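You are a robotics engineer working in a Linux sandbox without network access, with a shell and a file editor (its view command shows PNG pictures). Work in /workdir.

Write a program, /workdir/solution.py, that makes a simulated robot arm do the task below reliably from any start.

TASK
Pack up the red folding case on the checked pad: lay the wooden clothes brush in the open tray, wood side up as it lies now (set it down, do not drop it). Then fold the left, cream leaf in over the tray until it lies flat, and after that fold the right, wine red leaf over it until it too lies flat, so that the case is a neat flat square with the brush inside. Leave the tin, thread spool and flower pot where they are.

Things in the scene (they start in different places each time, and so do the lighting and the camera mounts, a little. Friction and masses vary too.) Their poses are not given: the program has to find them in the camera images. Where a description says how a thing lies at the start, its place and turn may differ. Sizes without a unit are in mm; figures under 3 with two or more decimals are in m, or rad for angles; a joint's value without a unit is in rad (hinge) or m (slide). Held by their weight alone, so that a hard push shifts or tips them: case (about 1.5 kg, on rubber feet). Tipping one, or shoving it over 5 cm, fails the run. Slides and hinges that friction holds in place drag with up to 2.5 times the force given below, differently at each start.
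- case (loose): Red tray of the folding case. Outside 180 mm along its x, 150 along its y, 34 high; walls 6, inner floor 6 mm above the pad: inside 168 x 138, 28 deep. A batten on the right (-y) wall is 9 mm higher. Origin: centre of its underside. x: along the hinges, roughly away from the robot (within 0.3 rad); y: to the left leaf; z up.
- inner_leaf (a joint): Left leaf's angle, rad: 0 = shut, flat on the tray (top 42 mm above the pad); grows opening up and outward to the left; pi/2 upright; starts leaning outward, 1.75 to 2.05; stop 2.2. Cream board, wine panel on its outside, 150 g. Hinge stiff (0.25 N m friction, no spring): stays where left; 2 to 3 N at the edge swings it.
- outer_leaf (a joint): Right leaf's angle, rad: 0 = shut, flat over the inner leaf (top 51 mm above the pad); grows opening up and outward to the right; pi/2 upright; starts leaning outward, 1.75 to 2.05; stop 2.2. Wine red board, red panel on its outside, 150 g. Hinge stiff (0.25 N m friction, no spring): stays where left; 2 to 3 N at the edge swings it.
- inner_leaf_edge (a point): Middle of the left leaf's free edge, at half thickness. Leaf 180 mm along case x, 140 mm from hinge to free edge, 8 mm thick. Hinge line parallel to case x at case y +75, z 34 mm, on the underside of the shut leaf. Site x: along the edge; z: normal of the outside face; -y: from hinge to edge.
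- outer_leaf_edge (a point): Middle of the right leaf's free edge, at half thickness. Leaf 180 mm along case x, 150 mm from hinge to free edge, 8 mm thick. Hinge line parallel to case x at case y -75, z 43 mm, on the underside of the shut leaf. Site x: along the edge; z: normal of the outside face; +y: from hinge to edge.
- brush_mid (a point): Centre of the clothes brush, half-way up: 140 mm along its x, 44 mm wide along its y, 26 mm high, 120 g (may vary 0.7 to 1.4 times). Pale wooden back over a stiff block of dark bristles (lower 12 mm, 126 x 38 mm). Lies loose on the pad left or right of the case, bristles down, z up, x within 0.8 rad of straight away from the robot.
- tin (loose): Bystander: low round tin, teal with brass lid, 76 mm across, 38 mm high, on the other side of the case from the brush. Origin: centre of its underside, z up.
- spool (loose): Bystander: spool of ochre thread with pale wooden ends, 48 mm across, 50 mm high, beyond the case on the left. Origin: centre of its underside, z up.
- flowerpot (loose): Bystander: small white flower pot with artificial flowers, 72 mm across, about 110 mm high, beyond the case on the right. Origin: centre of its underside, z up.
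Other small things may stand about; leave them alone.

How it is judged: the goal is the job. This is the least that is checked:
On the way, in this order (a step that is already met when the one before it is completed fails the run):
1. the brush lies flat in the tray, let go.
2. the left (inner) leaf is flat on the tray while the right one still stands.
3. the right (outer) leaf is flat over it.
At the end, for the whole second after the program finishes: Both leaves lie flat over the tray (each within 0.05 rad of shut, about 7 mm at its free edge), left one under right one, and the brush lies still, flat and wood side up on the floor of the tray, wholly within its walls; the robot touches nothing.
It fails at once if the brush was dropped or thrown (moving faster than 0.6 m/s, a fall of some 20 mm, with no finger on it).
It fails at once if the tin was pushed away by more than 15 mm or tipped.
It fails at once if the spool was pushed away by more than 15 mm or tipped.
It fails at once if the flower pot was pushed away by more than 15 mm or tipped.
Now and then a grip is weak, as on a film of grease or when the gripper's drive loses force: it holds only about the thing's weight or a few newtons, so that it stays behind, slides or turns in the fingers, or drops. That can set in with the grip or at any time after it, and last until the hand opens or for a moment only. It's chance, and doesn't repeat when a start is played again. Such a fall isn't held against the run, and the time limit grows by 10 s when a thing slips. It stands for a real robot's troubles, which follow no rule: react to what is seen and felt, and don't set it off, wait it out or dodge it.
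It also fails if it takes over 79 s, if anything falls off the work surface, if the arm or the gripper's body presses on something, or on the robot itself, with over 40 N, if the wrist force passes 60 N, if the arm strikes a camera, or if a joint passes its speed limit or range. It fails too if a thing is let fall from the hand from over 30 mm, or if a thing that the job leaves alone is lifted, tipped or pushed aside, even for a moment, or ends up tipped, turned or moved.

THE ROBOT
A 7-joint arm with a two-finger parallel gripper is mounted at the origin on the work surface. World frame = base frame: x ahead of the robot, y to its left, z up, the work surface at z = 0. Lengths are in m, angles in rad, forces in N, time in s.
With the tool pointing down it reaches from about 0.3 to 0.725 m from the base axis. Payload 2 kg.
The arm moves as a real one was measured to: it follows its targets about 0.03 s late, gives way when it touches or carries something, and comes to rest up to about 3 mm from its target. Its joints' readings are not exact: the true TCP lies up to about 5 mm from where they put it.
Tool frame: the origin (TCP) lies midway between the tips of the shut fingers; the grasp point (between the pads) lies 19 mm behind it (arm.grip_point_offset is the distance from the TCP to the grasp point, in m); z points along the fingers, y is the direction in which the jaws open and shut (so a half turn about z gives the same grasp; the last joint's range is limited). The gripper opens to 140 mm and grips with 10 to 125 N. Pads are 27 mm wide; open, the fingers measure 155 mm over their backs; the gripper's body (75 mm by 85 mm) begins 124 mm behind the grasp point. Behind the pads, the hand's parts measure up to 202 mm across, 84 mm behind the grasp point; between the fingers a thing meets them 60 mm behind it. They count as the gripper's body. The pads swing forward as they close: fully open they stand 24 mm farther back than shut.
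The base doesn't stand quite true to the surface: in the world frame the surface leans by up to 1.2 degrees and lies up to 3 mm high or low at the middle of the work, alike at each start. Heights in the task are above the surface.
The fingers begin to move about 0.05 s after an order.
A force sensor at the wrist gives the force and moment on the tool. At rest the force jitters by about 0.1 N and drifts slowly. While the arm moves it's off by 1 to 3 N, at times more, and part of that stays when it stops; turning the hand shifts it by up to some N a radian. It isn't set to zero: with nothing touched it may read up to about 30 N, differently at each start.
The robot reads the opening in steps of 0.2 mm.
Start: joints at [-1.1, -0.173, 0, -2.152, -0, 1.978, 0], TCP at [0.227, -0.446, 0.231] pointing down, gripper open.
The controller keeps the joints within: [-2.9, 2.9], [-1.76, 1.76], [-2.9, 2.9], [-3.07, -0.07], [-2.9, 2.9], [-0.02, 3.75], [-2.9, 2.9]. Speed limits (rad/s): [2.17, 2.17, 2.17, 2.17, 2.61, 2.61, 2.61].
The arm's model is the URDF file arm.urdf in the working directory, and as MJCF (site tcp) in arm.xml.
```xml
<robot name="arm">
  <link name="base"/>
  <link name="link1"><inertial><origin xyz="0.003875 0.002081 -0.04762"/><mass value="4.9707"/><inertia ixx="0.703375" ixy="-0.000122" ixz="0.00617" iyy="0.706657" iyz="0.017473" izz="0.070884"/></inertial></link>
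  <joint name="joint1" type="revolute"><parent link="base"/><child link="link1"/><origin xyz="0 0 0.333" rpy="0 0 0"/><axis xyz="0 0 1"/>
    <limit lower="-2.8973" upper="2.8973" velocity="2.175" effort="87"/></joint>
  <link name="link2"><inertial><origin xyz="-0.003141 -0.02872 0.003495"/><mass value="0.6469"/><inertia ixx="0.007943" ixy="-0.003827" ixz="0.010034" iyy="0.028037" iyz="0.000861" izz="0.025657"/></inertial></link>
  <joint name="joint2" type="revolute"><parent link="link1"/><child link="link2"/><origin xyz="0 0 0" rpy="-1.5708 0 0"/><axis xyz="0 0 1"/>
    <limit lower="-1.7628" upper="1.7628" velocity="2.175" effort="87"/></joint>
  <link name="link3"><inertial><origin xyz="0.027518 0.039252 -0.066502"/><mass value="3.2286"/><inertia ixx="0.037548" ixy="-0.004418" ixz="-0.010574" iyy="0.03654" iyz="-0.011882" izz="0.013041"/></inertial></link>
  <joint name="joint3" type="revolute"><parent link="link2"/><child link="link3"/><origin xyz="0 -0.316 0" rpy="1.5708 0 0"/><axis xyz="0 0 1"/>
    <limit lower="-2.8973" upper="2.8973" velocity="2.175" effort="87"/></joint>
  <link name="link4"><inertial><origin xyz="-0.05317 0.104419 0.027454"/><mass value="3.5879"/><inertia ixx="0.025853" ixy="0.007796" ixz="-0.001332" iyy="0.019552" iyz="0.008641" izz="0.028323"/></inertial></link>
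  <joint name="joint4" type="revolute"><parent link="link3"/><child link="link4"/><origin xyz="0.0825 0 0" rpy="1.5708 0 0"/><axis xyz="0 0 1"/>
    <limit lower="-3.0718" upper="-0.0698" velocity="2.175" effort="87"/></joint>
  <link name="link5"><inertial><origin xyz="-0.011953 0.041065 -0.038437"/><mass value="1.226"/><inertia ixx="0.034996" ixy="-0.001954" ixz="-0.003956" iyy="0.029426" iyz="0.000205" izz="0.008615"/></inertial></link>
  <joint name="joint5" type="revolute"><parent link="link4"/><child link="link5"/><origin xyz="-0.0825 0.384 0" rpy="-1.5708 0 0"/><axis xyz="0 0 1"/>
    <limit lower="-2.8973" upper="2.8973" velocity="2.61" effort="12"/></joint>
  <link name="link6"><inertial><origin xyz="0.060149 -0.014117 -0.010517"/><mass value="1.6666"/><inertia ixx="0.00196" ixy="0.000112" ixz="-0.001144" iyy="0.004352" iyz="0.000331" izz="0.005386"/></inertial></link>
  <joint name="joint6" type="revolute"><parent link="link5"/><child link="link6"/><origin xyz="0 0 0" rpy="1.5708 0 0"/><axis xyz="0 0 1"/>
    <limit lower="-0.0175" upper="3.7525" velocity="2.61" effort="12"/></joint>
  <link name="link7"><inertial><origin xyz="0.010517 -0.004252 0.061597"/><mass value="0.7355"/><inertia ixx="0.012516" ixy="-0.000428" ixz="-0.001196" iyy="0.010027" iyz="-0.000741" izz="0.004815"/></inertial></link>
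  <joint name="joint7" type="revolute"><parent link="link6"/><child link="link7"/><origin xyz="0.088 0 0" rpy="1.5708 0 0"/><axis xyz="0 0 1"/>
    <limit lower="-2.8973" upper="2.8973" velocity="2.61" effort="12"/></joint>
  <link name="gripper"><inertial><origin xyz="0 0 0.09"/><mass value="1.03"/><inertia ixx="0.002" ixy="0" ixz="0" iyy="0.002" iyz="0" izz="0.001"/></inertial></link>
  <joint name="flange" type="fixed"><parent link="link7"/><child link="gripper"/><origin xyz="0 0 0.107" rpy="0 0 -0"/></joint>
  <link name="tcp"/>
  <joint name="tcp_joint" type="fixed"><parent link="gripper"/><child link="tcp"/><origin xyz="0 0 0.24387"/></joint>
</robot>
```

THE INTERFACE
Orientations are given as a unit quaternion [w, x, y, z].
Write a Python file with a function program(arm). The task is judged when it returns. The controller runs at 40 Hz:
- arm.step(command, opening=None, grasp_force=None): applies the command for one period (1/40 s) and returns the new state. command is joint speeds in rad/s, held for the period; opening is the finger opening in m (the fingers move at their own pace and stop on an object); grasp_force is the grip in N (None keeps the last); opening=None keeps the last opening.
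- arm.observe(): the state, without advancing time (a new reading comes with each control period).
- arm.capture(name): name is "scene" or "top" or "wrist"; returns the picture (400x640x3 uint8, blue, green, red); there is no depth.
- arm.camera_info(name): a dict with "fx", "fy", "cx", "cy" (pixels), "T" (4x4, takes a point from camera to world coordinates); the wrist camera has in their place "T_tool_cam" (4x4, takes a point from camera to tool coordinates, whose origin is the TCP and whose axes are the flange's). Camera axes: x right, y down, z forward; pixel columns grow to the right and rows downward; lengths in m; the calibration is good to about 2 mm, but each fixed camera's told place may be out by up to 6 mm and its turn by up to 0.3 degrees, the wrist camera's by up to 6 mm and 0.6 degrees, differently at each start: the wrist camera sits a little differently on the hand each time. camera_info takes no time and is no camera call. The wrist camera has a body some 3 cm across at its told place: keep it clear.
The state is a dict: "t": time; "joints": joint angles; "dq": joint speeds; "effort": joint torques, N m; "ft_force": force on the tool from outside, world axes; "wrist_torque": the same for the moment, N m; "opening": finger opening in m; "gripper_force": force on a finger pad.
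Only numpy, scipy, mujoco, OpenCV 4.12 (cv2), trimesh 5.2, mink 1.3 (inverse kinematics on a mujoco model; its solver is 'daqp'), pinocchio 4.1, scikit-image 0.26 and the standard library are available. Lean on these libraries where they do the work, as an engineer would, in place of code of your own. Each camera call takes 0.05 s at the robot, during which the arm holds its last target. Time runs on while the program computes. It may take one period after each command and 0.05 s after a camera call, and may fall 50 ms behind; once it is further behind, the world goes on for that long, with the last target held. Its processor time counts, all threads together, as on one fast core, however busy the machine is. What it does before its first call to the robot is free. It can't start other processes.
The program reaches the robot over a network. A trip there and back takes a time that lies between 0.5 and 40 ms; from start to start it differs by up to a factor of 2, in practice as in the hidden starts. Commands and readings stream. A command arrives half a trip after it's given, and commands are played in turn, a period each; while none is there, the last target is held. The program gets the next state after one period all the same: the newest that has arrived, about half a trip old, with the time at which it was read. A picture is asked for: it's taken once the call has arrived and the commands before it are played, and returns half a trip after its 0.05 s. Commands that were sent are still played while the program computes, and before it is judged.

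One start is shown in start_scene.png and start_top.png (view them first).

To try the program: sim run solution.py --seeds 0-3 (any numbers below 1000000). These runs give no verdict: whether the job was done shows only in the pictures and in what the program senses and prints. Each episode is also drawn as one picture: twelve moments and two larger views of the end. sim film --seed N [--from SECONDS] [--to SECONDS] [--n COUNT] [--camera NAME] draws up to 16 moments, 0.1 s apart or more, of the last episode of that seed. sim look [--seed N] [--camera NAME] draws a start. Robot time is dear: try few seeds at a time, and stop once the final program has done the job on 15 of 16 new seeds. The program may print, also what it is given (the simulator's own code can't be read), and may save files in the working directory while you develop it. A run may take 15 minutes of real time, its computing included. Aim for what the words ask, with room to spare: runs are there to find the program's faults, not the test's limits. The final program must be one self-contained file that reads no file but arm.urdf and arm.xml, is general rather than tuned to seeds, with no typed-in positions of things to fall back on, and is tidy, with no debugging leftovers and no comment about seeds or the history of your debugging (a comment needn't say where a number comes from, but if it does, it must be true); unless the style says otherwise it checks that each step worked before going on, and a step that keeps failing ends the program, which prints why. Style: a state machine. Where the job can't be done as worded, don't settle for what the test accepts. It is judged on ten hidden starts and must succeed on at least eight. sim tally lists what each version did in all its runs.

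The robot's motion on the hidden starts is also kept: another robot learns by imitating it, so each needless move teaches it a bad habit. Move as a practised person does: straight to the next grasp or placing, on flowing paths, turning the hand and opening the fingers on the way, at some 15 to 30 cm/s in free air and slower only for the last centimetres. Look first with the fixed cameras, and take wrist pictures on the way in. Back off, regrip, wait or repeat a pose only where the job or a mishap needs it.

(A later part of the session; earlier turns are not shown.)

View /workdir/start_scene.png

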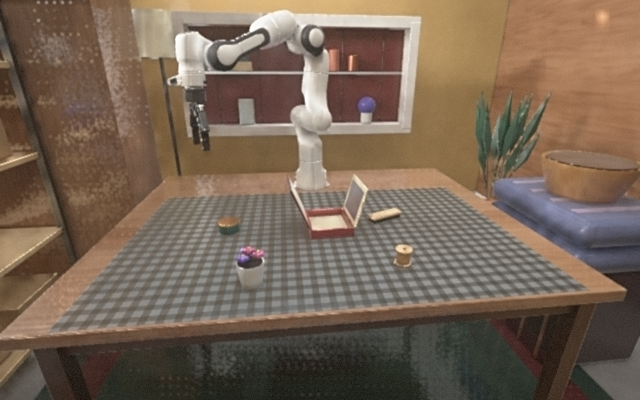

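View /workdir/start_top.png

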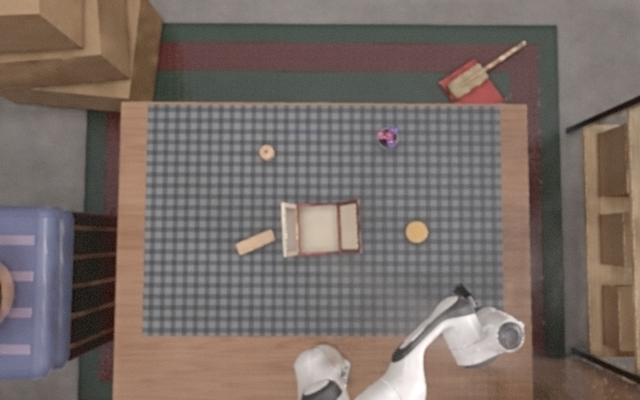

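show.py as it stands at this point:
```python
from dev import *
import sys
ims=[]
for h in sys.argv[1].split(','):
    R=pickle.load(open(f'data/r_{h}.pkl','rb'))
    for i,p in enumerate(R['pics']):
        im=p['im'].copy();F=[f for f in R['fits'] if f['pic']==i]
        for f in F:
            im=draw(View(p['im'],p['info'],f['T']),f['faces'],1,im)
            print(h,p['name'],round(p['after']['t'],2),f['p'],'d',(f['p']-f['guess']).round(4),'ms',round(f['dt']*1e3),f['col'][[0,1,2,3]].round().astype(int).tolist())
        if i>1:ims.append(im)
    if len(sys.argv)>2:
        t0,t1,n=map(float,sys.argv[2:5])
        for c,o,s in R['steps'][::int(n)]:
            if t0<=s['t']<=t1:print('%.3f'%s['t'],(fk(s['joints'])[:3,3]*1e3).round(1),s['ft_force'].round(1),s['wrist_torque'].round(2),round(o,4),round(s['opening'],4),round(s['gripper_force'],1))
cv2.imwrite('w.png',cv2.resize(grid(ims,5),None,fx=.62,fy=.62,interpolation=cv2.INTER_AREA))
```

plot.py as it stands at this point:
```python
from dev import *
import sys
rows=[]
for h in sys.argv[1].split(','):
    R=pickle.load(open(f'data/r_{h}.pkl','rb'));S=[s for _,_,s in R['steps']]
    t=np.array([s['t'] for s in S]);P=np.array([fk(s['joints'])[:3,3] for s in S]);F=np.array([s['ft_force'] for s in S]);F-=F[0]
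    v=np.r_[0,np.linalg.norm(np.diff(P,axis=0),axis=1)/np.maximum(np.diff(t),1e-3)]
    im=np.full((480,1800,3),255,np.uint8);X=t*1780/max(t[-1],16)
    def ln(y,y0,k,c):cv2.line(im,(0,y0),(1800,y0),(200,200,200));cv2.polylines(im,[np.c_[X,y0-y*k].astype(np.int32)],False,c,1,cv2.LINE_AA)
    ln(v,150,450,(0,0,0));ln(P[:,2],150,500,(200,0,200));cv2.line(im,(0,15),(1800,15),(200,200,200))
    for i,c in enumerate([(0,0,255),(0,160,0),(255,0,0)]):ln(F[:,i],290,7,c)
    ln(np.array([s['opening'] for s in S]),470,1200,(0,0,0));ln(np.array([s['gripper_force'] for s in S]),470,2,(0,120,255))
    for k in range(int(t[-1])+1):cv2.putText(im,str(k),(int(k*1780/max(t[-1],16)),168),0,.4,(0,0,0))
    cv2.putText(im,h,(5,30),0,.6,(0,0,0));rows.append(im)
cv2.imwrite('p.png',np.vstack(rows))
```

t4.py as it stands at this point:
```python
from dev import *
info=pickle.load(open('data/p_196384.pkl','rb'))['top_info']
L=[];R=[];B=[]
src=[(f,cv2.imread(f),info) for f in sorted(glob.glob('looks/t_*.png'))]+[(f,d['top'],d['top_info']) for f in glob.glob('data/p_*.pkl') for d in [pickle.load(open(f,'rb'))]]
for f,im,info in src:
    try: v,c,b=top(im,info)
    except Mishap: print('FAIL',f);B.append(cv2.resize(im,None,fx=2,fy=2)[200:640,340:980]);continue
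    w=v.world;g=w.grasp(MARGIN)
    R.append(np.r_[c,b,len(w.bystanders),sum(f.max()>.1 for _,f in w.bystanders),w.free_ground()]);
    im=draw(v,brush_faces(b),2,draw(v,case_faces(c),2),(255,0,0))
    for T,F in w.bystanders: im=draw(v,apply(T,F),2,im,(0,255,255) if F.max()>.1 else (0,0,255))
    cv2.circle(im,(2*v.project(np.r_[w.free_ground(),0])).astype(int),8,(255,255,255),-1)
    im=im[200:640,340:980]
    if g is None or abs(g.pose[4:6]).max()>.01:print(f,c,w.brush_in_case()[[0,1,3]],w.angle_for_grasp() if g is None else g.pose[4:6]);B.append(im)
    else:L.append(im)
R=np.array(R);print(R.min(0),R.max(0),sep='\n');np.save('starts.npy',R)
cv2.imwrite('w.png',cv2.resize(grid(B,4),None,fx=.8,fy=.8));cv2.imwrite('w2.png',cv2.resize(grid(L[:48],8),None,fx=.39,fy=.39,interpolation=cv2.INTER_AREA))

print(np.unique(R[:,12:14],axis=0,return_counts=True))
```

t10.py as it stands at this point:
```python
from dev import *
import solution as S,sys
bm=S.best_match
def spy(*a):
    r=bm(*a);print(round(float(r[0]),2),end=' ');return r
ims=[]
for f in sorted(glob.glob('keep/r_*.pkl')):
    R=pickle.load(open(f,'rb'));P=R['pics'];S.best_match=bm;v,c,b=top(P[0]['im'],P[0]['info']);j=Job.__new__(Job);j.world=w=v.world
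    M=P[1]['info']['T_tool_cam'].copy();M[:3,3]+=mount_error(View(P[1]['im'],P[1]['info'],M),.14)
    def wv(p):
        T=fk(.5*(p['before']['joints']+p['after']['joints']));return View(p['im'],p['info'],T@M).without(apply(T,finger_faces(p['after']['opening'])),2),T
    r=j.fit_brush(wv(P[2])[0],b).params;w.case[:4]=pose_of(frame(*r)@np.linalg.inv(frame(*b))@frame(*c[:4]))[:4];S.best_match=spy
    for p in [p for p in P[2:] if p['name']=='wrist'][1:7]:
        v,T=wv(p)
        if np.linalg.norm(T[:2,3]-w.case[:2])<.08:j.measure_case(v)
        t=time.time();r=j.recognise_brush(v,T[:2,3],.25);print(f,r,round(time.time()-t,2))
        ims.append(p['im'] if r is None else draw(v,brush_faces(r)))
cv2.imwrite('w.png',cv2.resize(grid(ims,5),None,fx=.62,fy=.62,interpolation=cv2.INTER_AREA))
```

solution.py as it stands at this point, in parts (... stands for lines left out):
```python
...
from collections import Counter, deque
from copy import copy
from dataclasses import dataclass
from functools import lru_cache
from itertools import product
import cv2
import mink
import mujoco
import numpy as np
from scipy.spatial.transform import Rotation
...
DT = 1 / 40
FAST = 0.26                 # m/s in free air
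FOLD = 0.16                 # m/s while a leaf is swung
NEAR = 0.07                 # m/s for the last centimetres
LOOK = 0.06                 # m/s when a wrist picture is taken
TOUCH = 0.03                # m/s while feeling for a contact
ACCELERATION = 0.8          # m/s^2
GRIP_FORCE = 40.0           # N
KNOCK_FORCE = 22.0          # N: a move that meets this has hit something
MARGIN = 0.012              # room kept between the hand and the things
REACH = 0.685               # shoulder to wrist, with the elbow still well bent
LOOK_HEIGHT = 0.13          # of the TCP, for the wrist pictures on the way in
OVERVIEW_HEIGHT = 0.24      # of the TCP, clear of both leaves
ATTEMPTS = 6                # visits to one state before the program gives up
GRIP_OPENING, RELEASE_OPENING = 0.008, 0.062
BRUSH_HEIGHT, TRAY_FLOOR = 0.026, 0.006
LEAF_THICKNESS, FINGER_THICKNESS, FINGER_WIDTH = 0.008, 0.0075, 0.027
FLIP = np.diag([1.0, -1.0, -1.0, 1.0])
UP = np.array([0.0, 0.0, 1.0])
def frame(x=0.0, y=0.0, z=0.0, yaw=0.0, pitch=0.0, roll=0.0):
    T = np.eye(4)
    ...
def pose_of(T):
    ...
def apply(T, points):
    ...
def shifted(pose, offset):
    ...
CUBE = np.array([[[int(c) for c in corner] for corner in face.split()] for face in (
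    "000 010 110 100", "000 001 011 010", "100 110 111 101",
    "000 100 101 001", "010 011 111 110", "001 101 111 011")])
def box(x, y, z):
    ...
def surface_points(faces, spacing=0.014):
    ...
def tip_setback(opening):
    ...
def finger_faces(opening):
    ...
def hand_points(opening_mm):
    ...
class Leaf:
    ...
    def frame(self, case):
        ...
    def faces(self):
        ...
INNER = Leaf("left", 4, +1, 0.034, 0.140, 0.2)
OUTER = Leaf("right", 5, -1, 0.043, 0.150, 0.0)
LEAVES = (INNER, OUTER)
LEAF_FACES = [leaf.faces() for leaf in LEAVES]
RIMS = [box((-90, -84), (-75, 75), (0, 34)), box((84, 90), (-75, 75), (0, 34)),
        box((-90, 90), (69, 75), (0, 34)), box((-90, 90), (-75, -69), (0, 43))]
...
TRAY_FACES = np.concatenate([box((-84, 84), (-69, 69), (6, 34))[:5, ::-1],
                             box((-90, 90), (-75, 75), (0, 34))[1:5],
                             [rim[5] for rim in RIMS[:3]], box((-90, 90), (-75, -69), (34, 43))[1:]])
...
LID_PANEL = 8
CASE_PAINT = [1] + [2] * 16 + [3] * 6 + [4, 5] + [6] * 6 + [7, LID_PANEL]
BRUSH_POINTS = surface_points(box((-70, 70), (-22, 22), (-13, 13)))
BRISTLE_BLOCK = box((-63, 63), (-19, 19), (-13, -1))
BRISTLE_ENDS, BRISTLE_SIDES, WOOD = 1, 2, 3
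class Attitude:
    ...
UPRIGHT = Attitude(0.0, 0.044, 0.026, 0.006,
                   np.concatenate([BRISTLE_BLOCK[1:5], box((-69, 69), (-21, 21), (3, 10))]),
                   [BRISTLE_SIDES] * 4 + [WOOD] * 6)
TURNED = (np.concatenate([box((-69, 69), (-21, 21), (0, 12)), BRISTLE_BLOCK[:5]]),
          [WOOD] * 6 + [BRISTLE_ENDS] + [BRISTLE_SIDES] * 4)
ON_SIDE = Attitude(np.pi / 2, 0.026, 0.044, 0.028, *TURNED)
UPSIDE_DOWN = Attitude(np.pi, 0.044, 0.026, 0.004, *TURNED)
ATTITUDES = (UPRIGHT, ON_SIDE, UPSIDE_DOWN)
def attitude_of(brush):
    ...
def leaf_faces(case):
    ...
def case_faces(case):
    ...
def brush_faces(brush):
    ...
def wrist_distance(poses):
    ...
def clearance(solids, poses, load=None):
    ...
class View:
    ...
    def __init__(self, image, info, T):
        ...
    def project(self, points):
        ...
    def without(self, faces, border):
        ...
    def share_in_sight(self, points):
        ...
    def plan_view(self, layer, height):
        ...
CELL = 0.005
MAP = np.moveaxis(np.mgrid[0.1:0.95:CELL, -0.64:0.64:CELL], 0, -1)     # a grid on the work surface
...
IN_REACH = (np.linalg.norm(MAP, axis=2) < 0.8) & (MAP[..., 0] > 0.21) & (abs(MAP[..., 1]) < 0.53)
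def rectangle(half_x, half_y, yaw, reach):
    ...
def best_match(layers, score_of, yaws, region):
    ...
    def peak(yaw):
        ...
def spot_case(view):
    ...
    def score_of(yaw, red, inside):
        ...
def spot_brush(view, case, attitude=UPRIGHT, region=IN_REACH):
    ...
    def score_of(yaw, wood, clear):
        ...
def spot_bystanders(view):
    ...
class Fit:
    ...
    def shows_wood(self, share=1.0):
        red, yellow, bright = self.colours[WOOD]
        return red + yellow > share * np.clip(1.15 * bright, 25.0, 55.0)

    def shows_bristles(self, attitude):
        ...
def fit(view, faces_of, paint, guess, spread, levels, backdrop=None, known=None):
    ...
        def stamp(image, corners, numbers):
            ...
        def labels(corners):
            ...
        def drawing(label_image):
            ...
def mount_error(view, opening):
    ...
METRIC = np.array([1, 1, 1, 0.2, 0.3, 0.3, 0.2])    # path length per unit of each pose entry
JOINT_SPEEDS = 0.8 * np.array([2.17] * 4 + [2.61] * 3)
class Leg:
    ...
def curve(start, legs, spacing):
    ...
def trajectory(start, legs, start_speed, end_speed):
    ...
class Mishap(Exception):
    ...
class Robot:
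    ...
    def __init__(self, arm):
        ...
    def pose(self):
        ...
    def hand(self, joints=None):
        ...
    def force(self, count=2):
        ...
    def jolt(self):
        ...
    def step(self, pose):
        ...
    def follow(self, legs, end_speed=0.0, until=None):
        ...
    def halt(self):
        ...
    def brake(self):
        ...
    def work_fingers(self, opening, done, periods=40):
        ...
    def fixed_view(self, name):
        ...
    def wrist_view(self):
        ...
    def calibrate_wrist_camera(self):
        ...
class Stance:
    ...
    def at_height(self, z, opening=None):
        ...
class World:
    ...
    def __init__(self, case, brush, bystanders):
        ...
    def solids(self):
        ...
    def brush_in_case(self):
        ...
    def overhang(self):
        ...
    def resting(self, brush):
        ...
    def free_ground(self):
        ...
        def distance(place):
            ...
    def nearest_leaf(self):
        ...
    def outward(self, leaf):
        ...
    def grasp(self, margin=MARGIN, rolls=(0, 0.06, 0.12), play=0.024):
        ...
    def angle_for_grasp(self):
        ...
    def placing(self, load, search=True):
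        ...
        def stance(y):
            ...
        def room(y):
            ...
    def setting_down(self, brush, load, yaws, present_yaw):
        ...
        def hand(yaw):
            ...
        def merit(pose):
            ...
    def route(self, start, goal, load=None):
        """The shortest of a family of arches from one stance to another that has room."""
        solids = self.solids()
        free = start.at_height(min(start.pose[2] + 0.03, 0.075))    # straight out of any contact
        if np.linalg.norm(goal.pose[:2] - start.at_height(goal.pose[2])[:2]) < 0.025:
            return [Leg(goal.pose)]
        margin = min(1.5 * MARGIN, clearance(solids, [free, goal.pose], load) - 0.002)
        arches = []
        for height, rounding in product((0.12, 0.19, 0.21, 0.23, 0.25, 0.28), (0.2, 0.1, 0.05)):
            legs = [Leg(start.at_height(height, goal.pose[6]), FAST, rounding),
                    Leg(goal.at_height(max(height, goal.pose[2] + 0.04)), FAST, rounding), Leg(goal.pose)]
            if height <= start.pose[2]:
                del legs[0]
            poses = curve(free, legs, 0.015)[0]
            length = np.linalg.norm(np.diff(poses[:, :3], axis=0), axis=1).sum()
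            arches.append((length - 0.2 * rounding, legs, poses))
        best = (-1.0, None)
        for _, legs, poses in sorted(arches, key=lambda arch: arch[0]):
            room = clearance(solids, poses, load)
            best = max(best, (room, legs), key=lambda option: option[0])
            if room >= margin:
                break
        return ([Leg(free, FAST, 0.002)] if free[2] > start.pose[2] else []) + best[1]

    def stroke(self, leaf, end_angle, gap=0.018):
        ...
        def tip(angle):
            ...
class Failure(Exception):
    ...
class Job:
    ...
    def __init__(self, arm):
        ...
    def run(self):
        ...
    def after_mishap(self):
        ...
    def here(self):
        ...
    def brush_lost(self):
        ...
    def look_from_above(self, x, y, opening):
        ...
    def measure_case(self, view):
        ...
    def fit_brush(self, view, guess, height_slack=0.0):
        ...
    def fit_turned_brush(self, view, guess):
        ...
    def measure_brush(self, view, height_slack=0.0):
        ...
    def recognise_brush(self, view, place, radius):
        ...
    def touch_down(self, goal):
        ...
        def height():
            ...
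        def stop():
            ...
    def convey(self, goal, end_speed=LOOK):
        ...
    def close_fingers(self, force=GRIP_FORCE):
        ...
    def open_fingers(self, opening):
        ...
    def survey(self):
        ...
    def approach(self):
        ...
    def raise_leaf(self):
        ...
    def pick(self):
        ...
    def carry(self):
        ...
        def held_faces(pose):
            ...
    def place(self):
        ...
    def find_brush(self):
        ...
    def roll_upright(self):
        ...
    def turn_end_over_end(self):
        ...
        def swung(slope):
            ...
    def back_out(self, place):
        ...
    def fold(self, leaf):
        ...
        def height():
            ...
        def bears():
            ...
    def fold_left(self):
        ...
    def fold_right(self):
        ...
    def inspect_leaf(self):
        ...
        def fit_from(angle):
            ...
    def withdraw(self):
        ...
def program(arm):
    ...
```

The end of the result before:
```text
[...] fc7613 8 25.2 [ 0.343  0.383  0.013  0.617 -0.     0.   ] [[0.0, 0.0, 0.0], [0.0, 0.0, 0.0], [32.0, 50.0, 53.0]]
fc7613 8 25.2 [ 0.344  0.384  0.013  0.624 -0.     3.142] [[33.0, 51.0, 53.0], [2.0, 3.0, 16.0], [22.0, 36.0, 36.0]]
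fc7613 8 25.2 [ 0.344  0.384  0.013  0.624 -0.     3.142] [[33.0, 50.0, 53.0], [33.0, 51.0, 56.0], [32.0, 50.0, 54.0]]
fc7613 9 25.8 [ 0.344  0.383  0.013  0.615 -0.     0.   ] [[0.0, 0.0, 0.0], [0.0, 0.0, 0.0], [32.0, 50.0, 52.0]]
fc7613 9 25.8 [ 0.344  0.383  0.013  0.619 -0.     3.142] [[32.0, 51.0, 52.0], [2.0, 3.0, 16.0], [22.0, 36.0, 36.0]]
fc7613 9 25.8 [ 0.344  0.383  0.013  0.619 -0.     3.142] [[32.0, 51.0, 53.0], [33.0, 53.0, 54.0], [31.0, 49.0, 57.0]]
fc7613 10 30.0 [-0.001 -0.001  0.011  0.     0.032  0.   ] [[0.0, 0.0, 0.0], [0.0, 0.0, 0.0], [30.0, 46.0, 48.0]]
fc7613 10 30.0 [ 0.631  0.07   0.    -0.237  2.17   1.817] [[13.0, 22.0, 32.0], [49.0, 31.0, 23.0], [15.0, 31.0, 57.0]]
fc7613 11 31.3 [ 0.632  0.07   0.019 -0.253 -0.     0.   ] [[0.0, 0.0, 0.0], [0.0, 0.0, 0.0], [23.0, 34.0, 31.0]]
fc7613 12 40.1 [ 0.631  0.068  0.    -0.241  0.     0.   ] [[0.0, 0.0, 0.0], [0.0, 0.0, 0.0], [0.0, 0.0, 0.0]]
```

```bash
cd /workdir && cat dev.py; python - <<'E'
from dev import *
import solution as S
np.set_printoptions(suppress=True,precision=3,linewidth=160)
rs=[]
for f in glob.glob('data/r_*.pkl'):
    R=pickle.load(open(f,'rb'))
    for x in R.get('fits',[]):
        if len(x['p'])==6 and x['p'][5]==0 and x['pic']>0 and x['col'][3][1]>25: rs.append(x['col'][3][1]/x['col'][3][0])
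print(len(rs),np.sort(rs)[:8])
R=pickle.load(open('keep/f260b.pkl','rb'))
case=np.array([0.632,0.068,0,-0.238,1.913,1.769]);w=World(case,np.array([0.662,0.095,0.028,3.13,0,1.571]),[])
w.brush=w.resting(w.brush);print(w.brush)
ps=[(s[2]['t'],np.r_[pose_of(fk(s[2]['joints'])@FLIP),s[2]['opening']],s[2]['ft_force']) for s in R['steps']]
p0=[p for t,p,_ in ps if t>11.3][0];load=np.linalg.inv(frame(*p0[:6]))@frame(*w.brush);print(pose_of(load))
for t,p,F in ps:
    if 11.2<t<14.8 and int(t*40)%6==0: print(round(t,2),p,round(clearance(w.solids(),p,load),4),round(clearance(w.solids(),p),4),F.round(1))
E
```

```text
from solution import *
import pickle,glob,time,os
np.set_printoptions(precision=4,suppress=True,linewidth=200)
_m=mujoco.MjModel.from_xml_path('arm.xml');_d=mujoco.MjData(_m)
def fk(q):
    _d.qpos[:]=q;mujoco.mj_kinematics(_m,_d);T=np.eye(4);T[:3,3]=_d.site_xpos[0];T[:3,:3]=_d.site_xmat[0].reshape(3,3);return T
def draw(view,F,k=1,im=None,col=(0,255,0)):
    im=cv2.resize(view.image,None,fx=k,fy=k,interpolation=cv2.INTER_CUBIC) if im is None else im
    px=view.project(F);a,b=px[:,2]-px[:,0],px[:,3]-px[:,1]
    for i in np.flatnonzero(a[:,0]*b[:,1]<a[:,1]*b[:,0]): cv2.polylines(im,[np.round(((px[i]+.5)*k-.5)*16).astype(np.int32)],True,col,1,cv2.LINE_AA,4)
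    return im
def grid(L,n):
    L=L+[L[0]*0]*(-len(L)%n); return np.vstack([np.hstack(L[i:i+n]) for i in range(0,len(L),n)])
def top(im,info):
    v=View(im,info,info['T']);j=Job.__new__(Job);j.robot=type('R',(),dict(fixed_view=lambda s,n:v,calibrate_wrist_camera=lambda s:0))()
    j.survey();v.world=j.world;return v,j.world.case,j.world.brush
28 [1.411 1.439 1.462 1.472 1.473 1.477 1.484 1.486]
[ 0.662  0.095  0.028  3.13  -0.     1.571]
[-0.003 -0.    -0.008  3.141 -0.12   1.573]
11.26 [ 0.664  0.095  0.036 -0.011 -0.12   0.002  0.027] 0.0 0.0109 [-0.3 -2.7  0.7]
11.41 [ 0.665  0.095  0.037 -0.012 -0.121  0.002  0.027] 0.0 0.0111 [ 0.7 -1.9 -2.1]
11.56 [ 0.666  0.095  0.049 -0.012 -0.125  0.002  0.027] 0.0 0.02 [ 2.1 -2.1 -3.9]
11.71 [ 0.665  0.095  0.081 -0.008 -0.126  0.002  0.027] 0.0171 0.03 [ 1.2 -1.9  0.4]
11.86 [ 0.652  0.108  0.099  0.026 -0.119  0.04   0.027] 0.012 0.0289 [ 2.6 -2.8 -1.5]
12.01 [ 0.629  0.129  0.11   0.078 -0.114  0.106  0.027] 0.0 0.0193 [-0.1 -1.9 -1.3]
12.16 [ 0.606  0.148  0.117  0.131 -0.11   0.173  0.025] 0.0 0.0093 [-0.2 -5.  -0.2]
12.31 [ 0.583  0.167  0.119  0.184 -0.105  0.24   0.025] 0.0 0.0 [ 1.1 -3.8 -0.6]
12.46 [ 0.56   0.189  0.121  0.239 -0.102  0.309  0.025] 0.0 0.0024 [-0.4 -6.2  2. ]
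12.61 [ 0.539  0.206  0.124  0.29  -0.101  0.375  0.025] 0.0 0.0102 [ 1.4 -8.5  3.5]
12.76 [ 0.514  0.23   0.123  0.35  -0.094  0.449  0.025] 0.0288 0.03 [ 0.6 -3.6 -1.1]
12.91 [ 0.489  0.255  0.122  0.406 -0.089  0.518  0.025] 0.03 0.03 [ 0.7 -2.1 -2. ]
13.06 [ 0.467  0.274  0.123  0.459 -0.086  0.588  0.025] 0.03 0.03 [ 0.9 -4.3 -2. ]
13.21 [ 0.443  0.295  0.123  0.514 -0.082  0.657  0.025] 0.03 0.03 [ 0.1 -2.3 -1.6]
13.36 [ 0.42   0.317  0.122  0.568 -0.078  0.725  0.025] 0.03 0.03 [-0.7 -1.2 -1.9]
13.51 [ 0.397  0.337  0.12   0.623 -0.075  0.795  0.025] 0.03 0.03 [ 1.4 -3.2 -0.4]
13.66 [ 0.374  0.358  0.116  0.677 -0.071  0.863  0.025] 0.03 0.03 [-0.1 -1.8 -1.4]
13.81 [ 0.353  0.378  0.107  0.728 -0.067  0.928  0.025] 0.03 0.03 [-0.1 -1.6 -2.1]
13.96 [ 0.341  0.391  0.091  0.757 -0.063  0.964  0.025] 0.03 0.03 [ 0.1 -0.9 -2.4]
14.11 [ 0.341  0.391  0.08   0.76  -0.064  0.97   0.025] 0.03 0.03 [ 0.9 -2.1 -1.9]
14.26 [ 0.341  0.39   0.064  0.758 -0.065  0.968  0.025] 0.0294 0.0294 [ 1.5 -1.9  1.1]
14.41 [ 0.339  0.39   0.036  0.759 -0.062  0.971  0.025] 0.0061 0.0061 [ 0.3 -1.5 -4. ]
14.56 [ 0.341  0.391  0.03   0.759 -0.064  0.971  0.025] 0.0033 0.0033 [ 1.  -2.  -1.4]
14.71 [ 0.342  0.391  0.029  0.758 -0.065  0.972  0.025] 0.0028 0.0028 [ 1.7 -2.7  2.4]
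```

```bash
cd /workdir && cp solution.py v2.py && python - <<'E'
s=open('solution.py').read()
s=s.replace("""        margin = min(1.5 * MARGIN, clearance(solids, [free, goal.pose], load) - 0.002)
""","""        margin = np.clip(clearance(solids, [free, goal.pose], load) - 0.002, MARGIN, 1.5 * MARGIN)
""")
s=s.replace("""            room = clearance(solids, poses, load)
""","""            room = clearance(solids, poses[1:], load)   # the start may be cramped whatever the route
""")
s=s.replace("""        return red + yellow > share * np.clip(1.15 * bright, 25.0, 55.0)
""","""        return yellow > red and red + yellow > share * np.clip(1.15 * bright, 25.0, 55.0)
""")
open('solution.py','w').write(s)
E
cat t4.py; cat > t12.py <<'E'
from dev import *
import solution as S, v2 as O
st=np.load('starts.npy');print(st.shape, st[0])
E
python t12.py; python t10.py
```

```text
from dev import *
info=pickle.load(open('data/p_196384.pkl','rb'))['top_info']
L=[];R=[];B=[]
src=[(f,cv2.imread(f),info) for f in sorted(glob.glob('looks/t_*.png'))]+[(f,d['top'],d['top_info']) for f in glob.glob('data/p_*.pkl') for d in [pickle.load(open(f,'rb'))]]
for f,im,info in src:
    try: v,c,b=top(im,info)
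    except Mishap: print('FAIL',f);B.append(cv2.resize(im,None,fx=2,fy=2)[200:640,340:980]);continue
    w=v.world;g=w.grasp(MARGIN)
    R.append(np.r_[c,b,len(w.bystanders),sum(f.max()>.1 for _,f in w.bystanders),w.free_ground()]);
    im=draw(v,brush_faces(b),2,draw(v,case_faces(c),2),(255,0,0))
    for T,F in w.bystanders: im=draw(v,apply(T,F),2,im,(0,255,255) if F.max()>.1 else (0,0,255))
    cv2.circle(im,(2*v.project(np.r_[w.free_ground(),0])).astype(int),8,(255,255,255),-1)
    im=im[200:640,340:980]
    if g is None or abs(g.pose[4:6]).max()>.01:print(f,c,w.brush_in_case()[[0,1,3]],w.angle_for_grasp() if g is None else g.pose[4:6]);B.append(im)
    else:L.append(im)
R=np.array(R);print(R.min(0),R.max(0),sep='\n');np.save('starts.npy',R)
cv2.imwrite('w.png',cv2.resize(grid(B,4),None,fx=.8,fy=.8));cv2.imwrite('w2.png',cv2.resize(grid(L[:48],8),None,fx=.39,fy=.39,interpolation=cv2.INTER_AREA))

print(np.unique(R[:,12:14],axis=0,return_counts=True))
(252, 16) [ 0.63   -0.0781  0.     -0.2631  1.9737  1.9825  0.5195  0.2826  0.013  -0.7901  0.      0.      4.      1.      0.405   0.325 ]
0.32 0.49 0.49 keep/r_06fe86.pkl None 0.23
0.0 0.05 0.03 keep/r_06fe86.pkl None 0.15
0.0 0.04 0.04 keep/r_06fe86.pkl None 0.15
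0.0 0.04 0.03 keep/r_06fe86.pkl None 0.15
0.0 0.05 0.05 keep/r_06fe86.pkl None 0.15
0.0 0.05 0.05 keep/r_06fe86.pkl None 0.15
0.0 0.04 0.06 keep/r_ce3080.pkl None 0.16
0.0 0.53 0.79 keep/r_ce3080.pkl [ 0.3206 -0.4149  0.013   0.7755 -0.      3.1416] 0.21
0.0 0.46 0.62 keep/r_ce3080.pkl [ 0.3209 -0.4145  0.013   0.7769 -0.      3.1416] 0.18
0.42 0.36 0.32 keep/r_ce3080.pkl None 0.21
0.97 0.39 0.62 keep/r_ce3080.pkl [ 0.3267 -0.4115  0.013   0.8038 -0.      0.    ] 0.22
0.97 0.39 0.58 keep/r_ce3080.pkl [ 0.3268 -0.4109  0.013   0.8042 -0.      0.    ] 0.2
0.0 0.36 0.59 keep/r_f20e92.pkl [ 0.2401  0.4621  0.013  -0.5848 -0.      3.1416] 0.17
0.0 0.36 0.57 keep/r_f20e92.pkl [ 0.2391  0.4632  0.013  -0.5695 -0.      3.1416] 0.18
0.0 0.34 0.56 keep/r_f20e92.pkl [ 0.2394  0.4624  0.013  -0.5742 -0.      3.1416] 0.18
0.0 0.43 0.74 keep/r_f20e92.pkl [ 0.2403  0.462   0.013  -0.5872 -0.      3.1416] 0.2
0.0 0.36 0.56 keep/r_f20e92.pkl [ 0.2394  0.4631  0.013  -0.5823 -0.      3.1416] 0.18
0.0 0.35 0.55 keep/r_f20e92.pkl [ 0.2392  0.4625  0.013  -0.5927 -0.      3.1416] 0.17
0.05 0.48 0.35 keep/r_fc7613.pkl [ 0.6316  0.0189  0.028  -0.3599 -0.      1.5708] 0.21
0.0 0.56 0.66 keep/r_fda9e1.pkl [ 0.5026 -0.2929  0.013  -0.2906 -0.      3.1416] 0.22
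0.0 0.2 0.19 keep/r_fda9e1.pkl None 0.16
```

```bash
cd /workdir && cat > t12.py <<'E'
from dev import *
import solution as S, v2 as O
st=np.load('starts.npy')
def routes(M,r):
    w=M.World(r[:6].copy(),r[6:12].copy(),[]);out=[]
    g=w.grasp()
    if g is None: return []
    start=M.Stance(np.array([.227,-.446,.231,-1.1,0,0,.14]),UP)
    out.append(w.route(start,M.Stance(g.at_height(LOOK_HEIGHT),g.way_up)))
    load=np.linalg.inv(frame(*g.pose[:6]))@frame(*w.brush);p=w.placing(load)
    out.append(w.route(M.Stance(np.r_[g.pose[:6],GRIP_OPENING],g.way_up),M.Stance(p.at_height(LOOK_HEIGHT),UP),load))
    here=M.Stance(np.r_[p.pose[:6],RELEASE_OPENING],UP)
    for leaf in M.LEAVES:
        s=w.stroke(leaf,.07);up=UP+np.tan(leaf.lean)*w.outward(leaf)
        out.append(w.route(here,M.Stance(s[0],up)));here=M.Stance(w.stroke(leaf,0.)[-1],up);w.case[leaf.index]=0
    return [(round(max(l.pose[2] for l in legs),3),legs[-2].rounding) for legs in out]
n=0
for k,r in enumerate(st):
    a,b=routes(O,r),routes(S,r)
    if a!=b: n+=1;print(k,[(i,x,y) for i,(x,y) in enumerate(zip(a,b)) if x!=y])
print(n,'differ')
w=World(np.array([0.632,0.068,0,-0.238,1.913,1.769]),np.array([0.662,0.095,0.028,3.13,0,1.571]),[])
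p0=np.array([0.664,0.095,0.036,-0.011,-0.12,0.002,0.008]);load=np.linalg.inv(frame(*p0[:6]))@frame(*w.brush)
goal=np.array([.341,.39,.09,.758,-.064,.97,.008]);t=time.time()
legs=w.route(Stance(p0,UP),Stance(goal,UP),load);print(time.time()-t,[l.pose[:3] for l in legs]);print([round(clearance(w.solids(),p,load),3) for p in curve(p0,legs,.02)[0]])
E
python t12.py
```

```text
0 differ
0.02329540252685547 [array([0.664, 0.095, 0.066]), array([0.664, 0.095, 0.23 ]), array([0.341, 0.39 , 0.23 ]), array([0.341, 0.39 , 0.09 ])]
[np.float64(0.0), np.float64(0.0), np.float64(0.0), np.float64(0.004), np.float64(0.019), np.float64(0.024), np.float64(0.027), np.float64(0.03), 0.03, 0.03, 0.03, 0.03, 0.03, np.float64(0.029), np.float64(0.025), np.float64(0.023), np.float64(0.023), np.float64(0.025), np.float64(0.028), np.float64(0.028), np.float64(0.029), 0.03, 0.03, 0.03, 0.03, 0.03, 0.03, 0.03, 0.03, 0.03, 0.03, 0.03, 0.03, 0.03, 0.03, 0.03, 0.03, 0.03, 0.03, 0.03, 0.03, 0.03, 0.03, 0.03, 0.03, 0.03, 0.03, 0.03, 0.03]
```

```bash
cd /workdir && sed -i 's/room = clearance(solids, poses\[1:\], load)/room = clearance(solids, poses[2:], load)/' solution.py && python t12.py | head -3 && sed -i "s#keep/r_\*.pkl#keep/f*.pkl#" t10.py && python t10.py; cat > fold_tail.py <<'E'

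# ---- development only: interrupt each fold once, part of the way down
_rstep = Robot.step; _fold = Job.fold; G = dict(job=None, done=set())
def fold(self, leaf):
    G['job'] = self; return _fold(self, leaf)
Job.fold = fold
def rstep(self, pose):
    _rstep(self, pose); j = G['job']
    if j and j.folding.name not in G['done']:
        y = apply(np.linalg.inv(frame(*j.world.case[:4])), pose[:3])[1] * j.folding.side
        G['out'] = G.get('out') or y > 0.1
        if G['out'] and y < (0.03 if j.folding is INNER else -0.04):
            G['done'].add(j.folding.name); G['out'] = False; self.brake(); raise Mishap('interrupted on purpose')
Robot.step = rstep
E
cat solution.py rec_tail.py fold_tail.py > runf.py; sim run runf.py --seeds 4 | tee last.txt; H=$(grep " rec " last.txt | awk '{print $2}' | paste -sd,); python show.py $H > show.txt; python plot.py $H
```

```text
0 differ
0.02255845069885254 [array([0.664, 0.095, 0.066]), array([0.664, 0.095, 0.23 ]), array([0.341, 0.39 , 0.23 ]), array([0.341, 0.39 , 0.09 ])]
[np.float64(0.0), np.float64(0.0), np.float64(0.0), np.float64(0.004), np.float64(0.019), np.float64(0.024), np.float64(0.027), np.float64(0.03), 0.03, 0.03, 0.03, 0.03, 0.03, np.float64(0.029), np.float64(0.025), np.float64(0.023), np.float64(0.023), np.float64(0.025), np.float64(0.028), np.float64(0.028), np.float64(0.029), 0.03, 0.03, 0.03, 0.03, 0.03, 0.03, 0.03, 0.03, 0.03, 0.03, 0.03, 0.03, 0.03, 0.03, 0.03, 0.03, 0.03, 0.03, 0.03, 0.03, 0.03, 0.03, 0.03, 0.03, 0.03, 0.03, 0.03, 0.03]
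0.0 0.58 0.67 keep/f128b.pkl [ 0.5035 -0.2949  0.013  -0.2871 -0.      3.1416] 0.21
0.0 0.36 0.46 keep/f128b.pkl [ 0.5059 -0.2918  0.013  -0.2889 -0.      3.1416] 0.21
0.89 0.26 0.64 keep/f128b.pkl [ 0.4202 -0.3062  0.013   0.9297 -0.      0.    ] 0.19
0.85 0.25 0.62 keep/f128b.pkl [ 0.4199 -0.3078  0.013   0.9309 -0.      0.    ] 0.19
0.23 0.29 0.3 keep/f128b.pkl None 0.18
0.02 0.18 0.18 keep/f128b.pkl None 0.16
0.31 0.37 0.47 keep/f156b.pkl None 0.21
0.12 0.19 0.3 keep/f156b.pkl None 0.19
0.06 0.19 0.33 keep/f156b.pkl None 0.19
0.68 0.27 0.42 keep/f156b.pkl [ 0.5373 -0.2244  0.013   0.2442 -0.      0.    ] 0.21
0.87 0.27 0.52 keep/f156b.pkl [ 0.5359 -0.2232  0.013   0.235  -0.      0.    ] 0.21
0.93 0.27 0.59 keep/f156b.pkl [ 0.5382 -0.2311  0.013   0.2251 -0.      0.    ] 0.2
0.05 0.47 0.41 keep/f260b.pkl [0.6644 0.0937 0.0435 3.1309 0.245  1.5708] 0.21
0.0 0.51 0.4 keep/f260b.pkl [ 0.6608  0.0948  0.028   3.1334 -0.      1.5708] 0.2
0.0 0.53 0.4 keep/f260b.pkl [0.662  0.0952 0.0435 3.1302 0.245  1.5708] 0.2
0.0 0.96 0.57 keep/f260b.pkl [ 0.3473  0.3887  0.022   3.7421 -0.      1.5708] 0.19
0.0 0.95 0.56 keep/f260b.pkl [ 0.3477  0.389   0.022   3.7429 -0.      1.5708] 0.19
0.98 0.25 0.64 keep/f260b.pkl [ 0.3431  0.383   0.013   0.6176 -0.      0.    ] 0.16
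seed 4: ran (23.86 s, 0.83 s of it while the program computed)
  peaks (forces smoothed over 0.04 s; joint_speed as a share of its limit): {'wrist_N': 11.43, 'joint_speed': 0.38}
  printed:
      0.0 approach tilt [0. 0.] z 2.9
      4.0 carry load [0.001 0.    0.007 0.    0.    0.   ]
      6.3 place in case [-0.     0.     0.019  0.003  0.     0.   ] overhang -0.014 touch -3.0
      7.7 fold_left seat 93.5 pitch 0.00
    10.4 s, fold_left: interrupted on purpose.
      10.4 inspect_leaf [0.99 1.83]
      11.7 fold_left seat -0.3 pitch 0.00
      13.8 fold_right seat 25.4 pitch 0.00
    17.2 s, fold_right: interrupted on purpose.
      17.2 inspect_leaf [0.06 1.49]
      18.8 fold_right seat -0.2 pitch 0.00
    The brush is packed and the case is shut.
    rec 975b73
seed 4 drawn, picture: /workdir/pics/film_35_4.png
1 run
```

View /workdir/w.png

View /workdir/p.png

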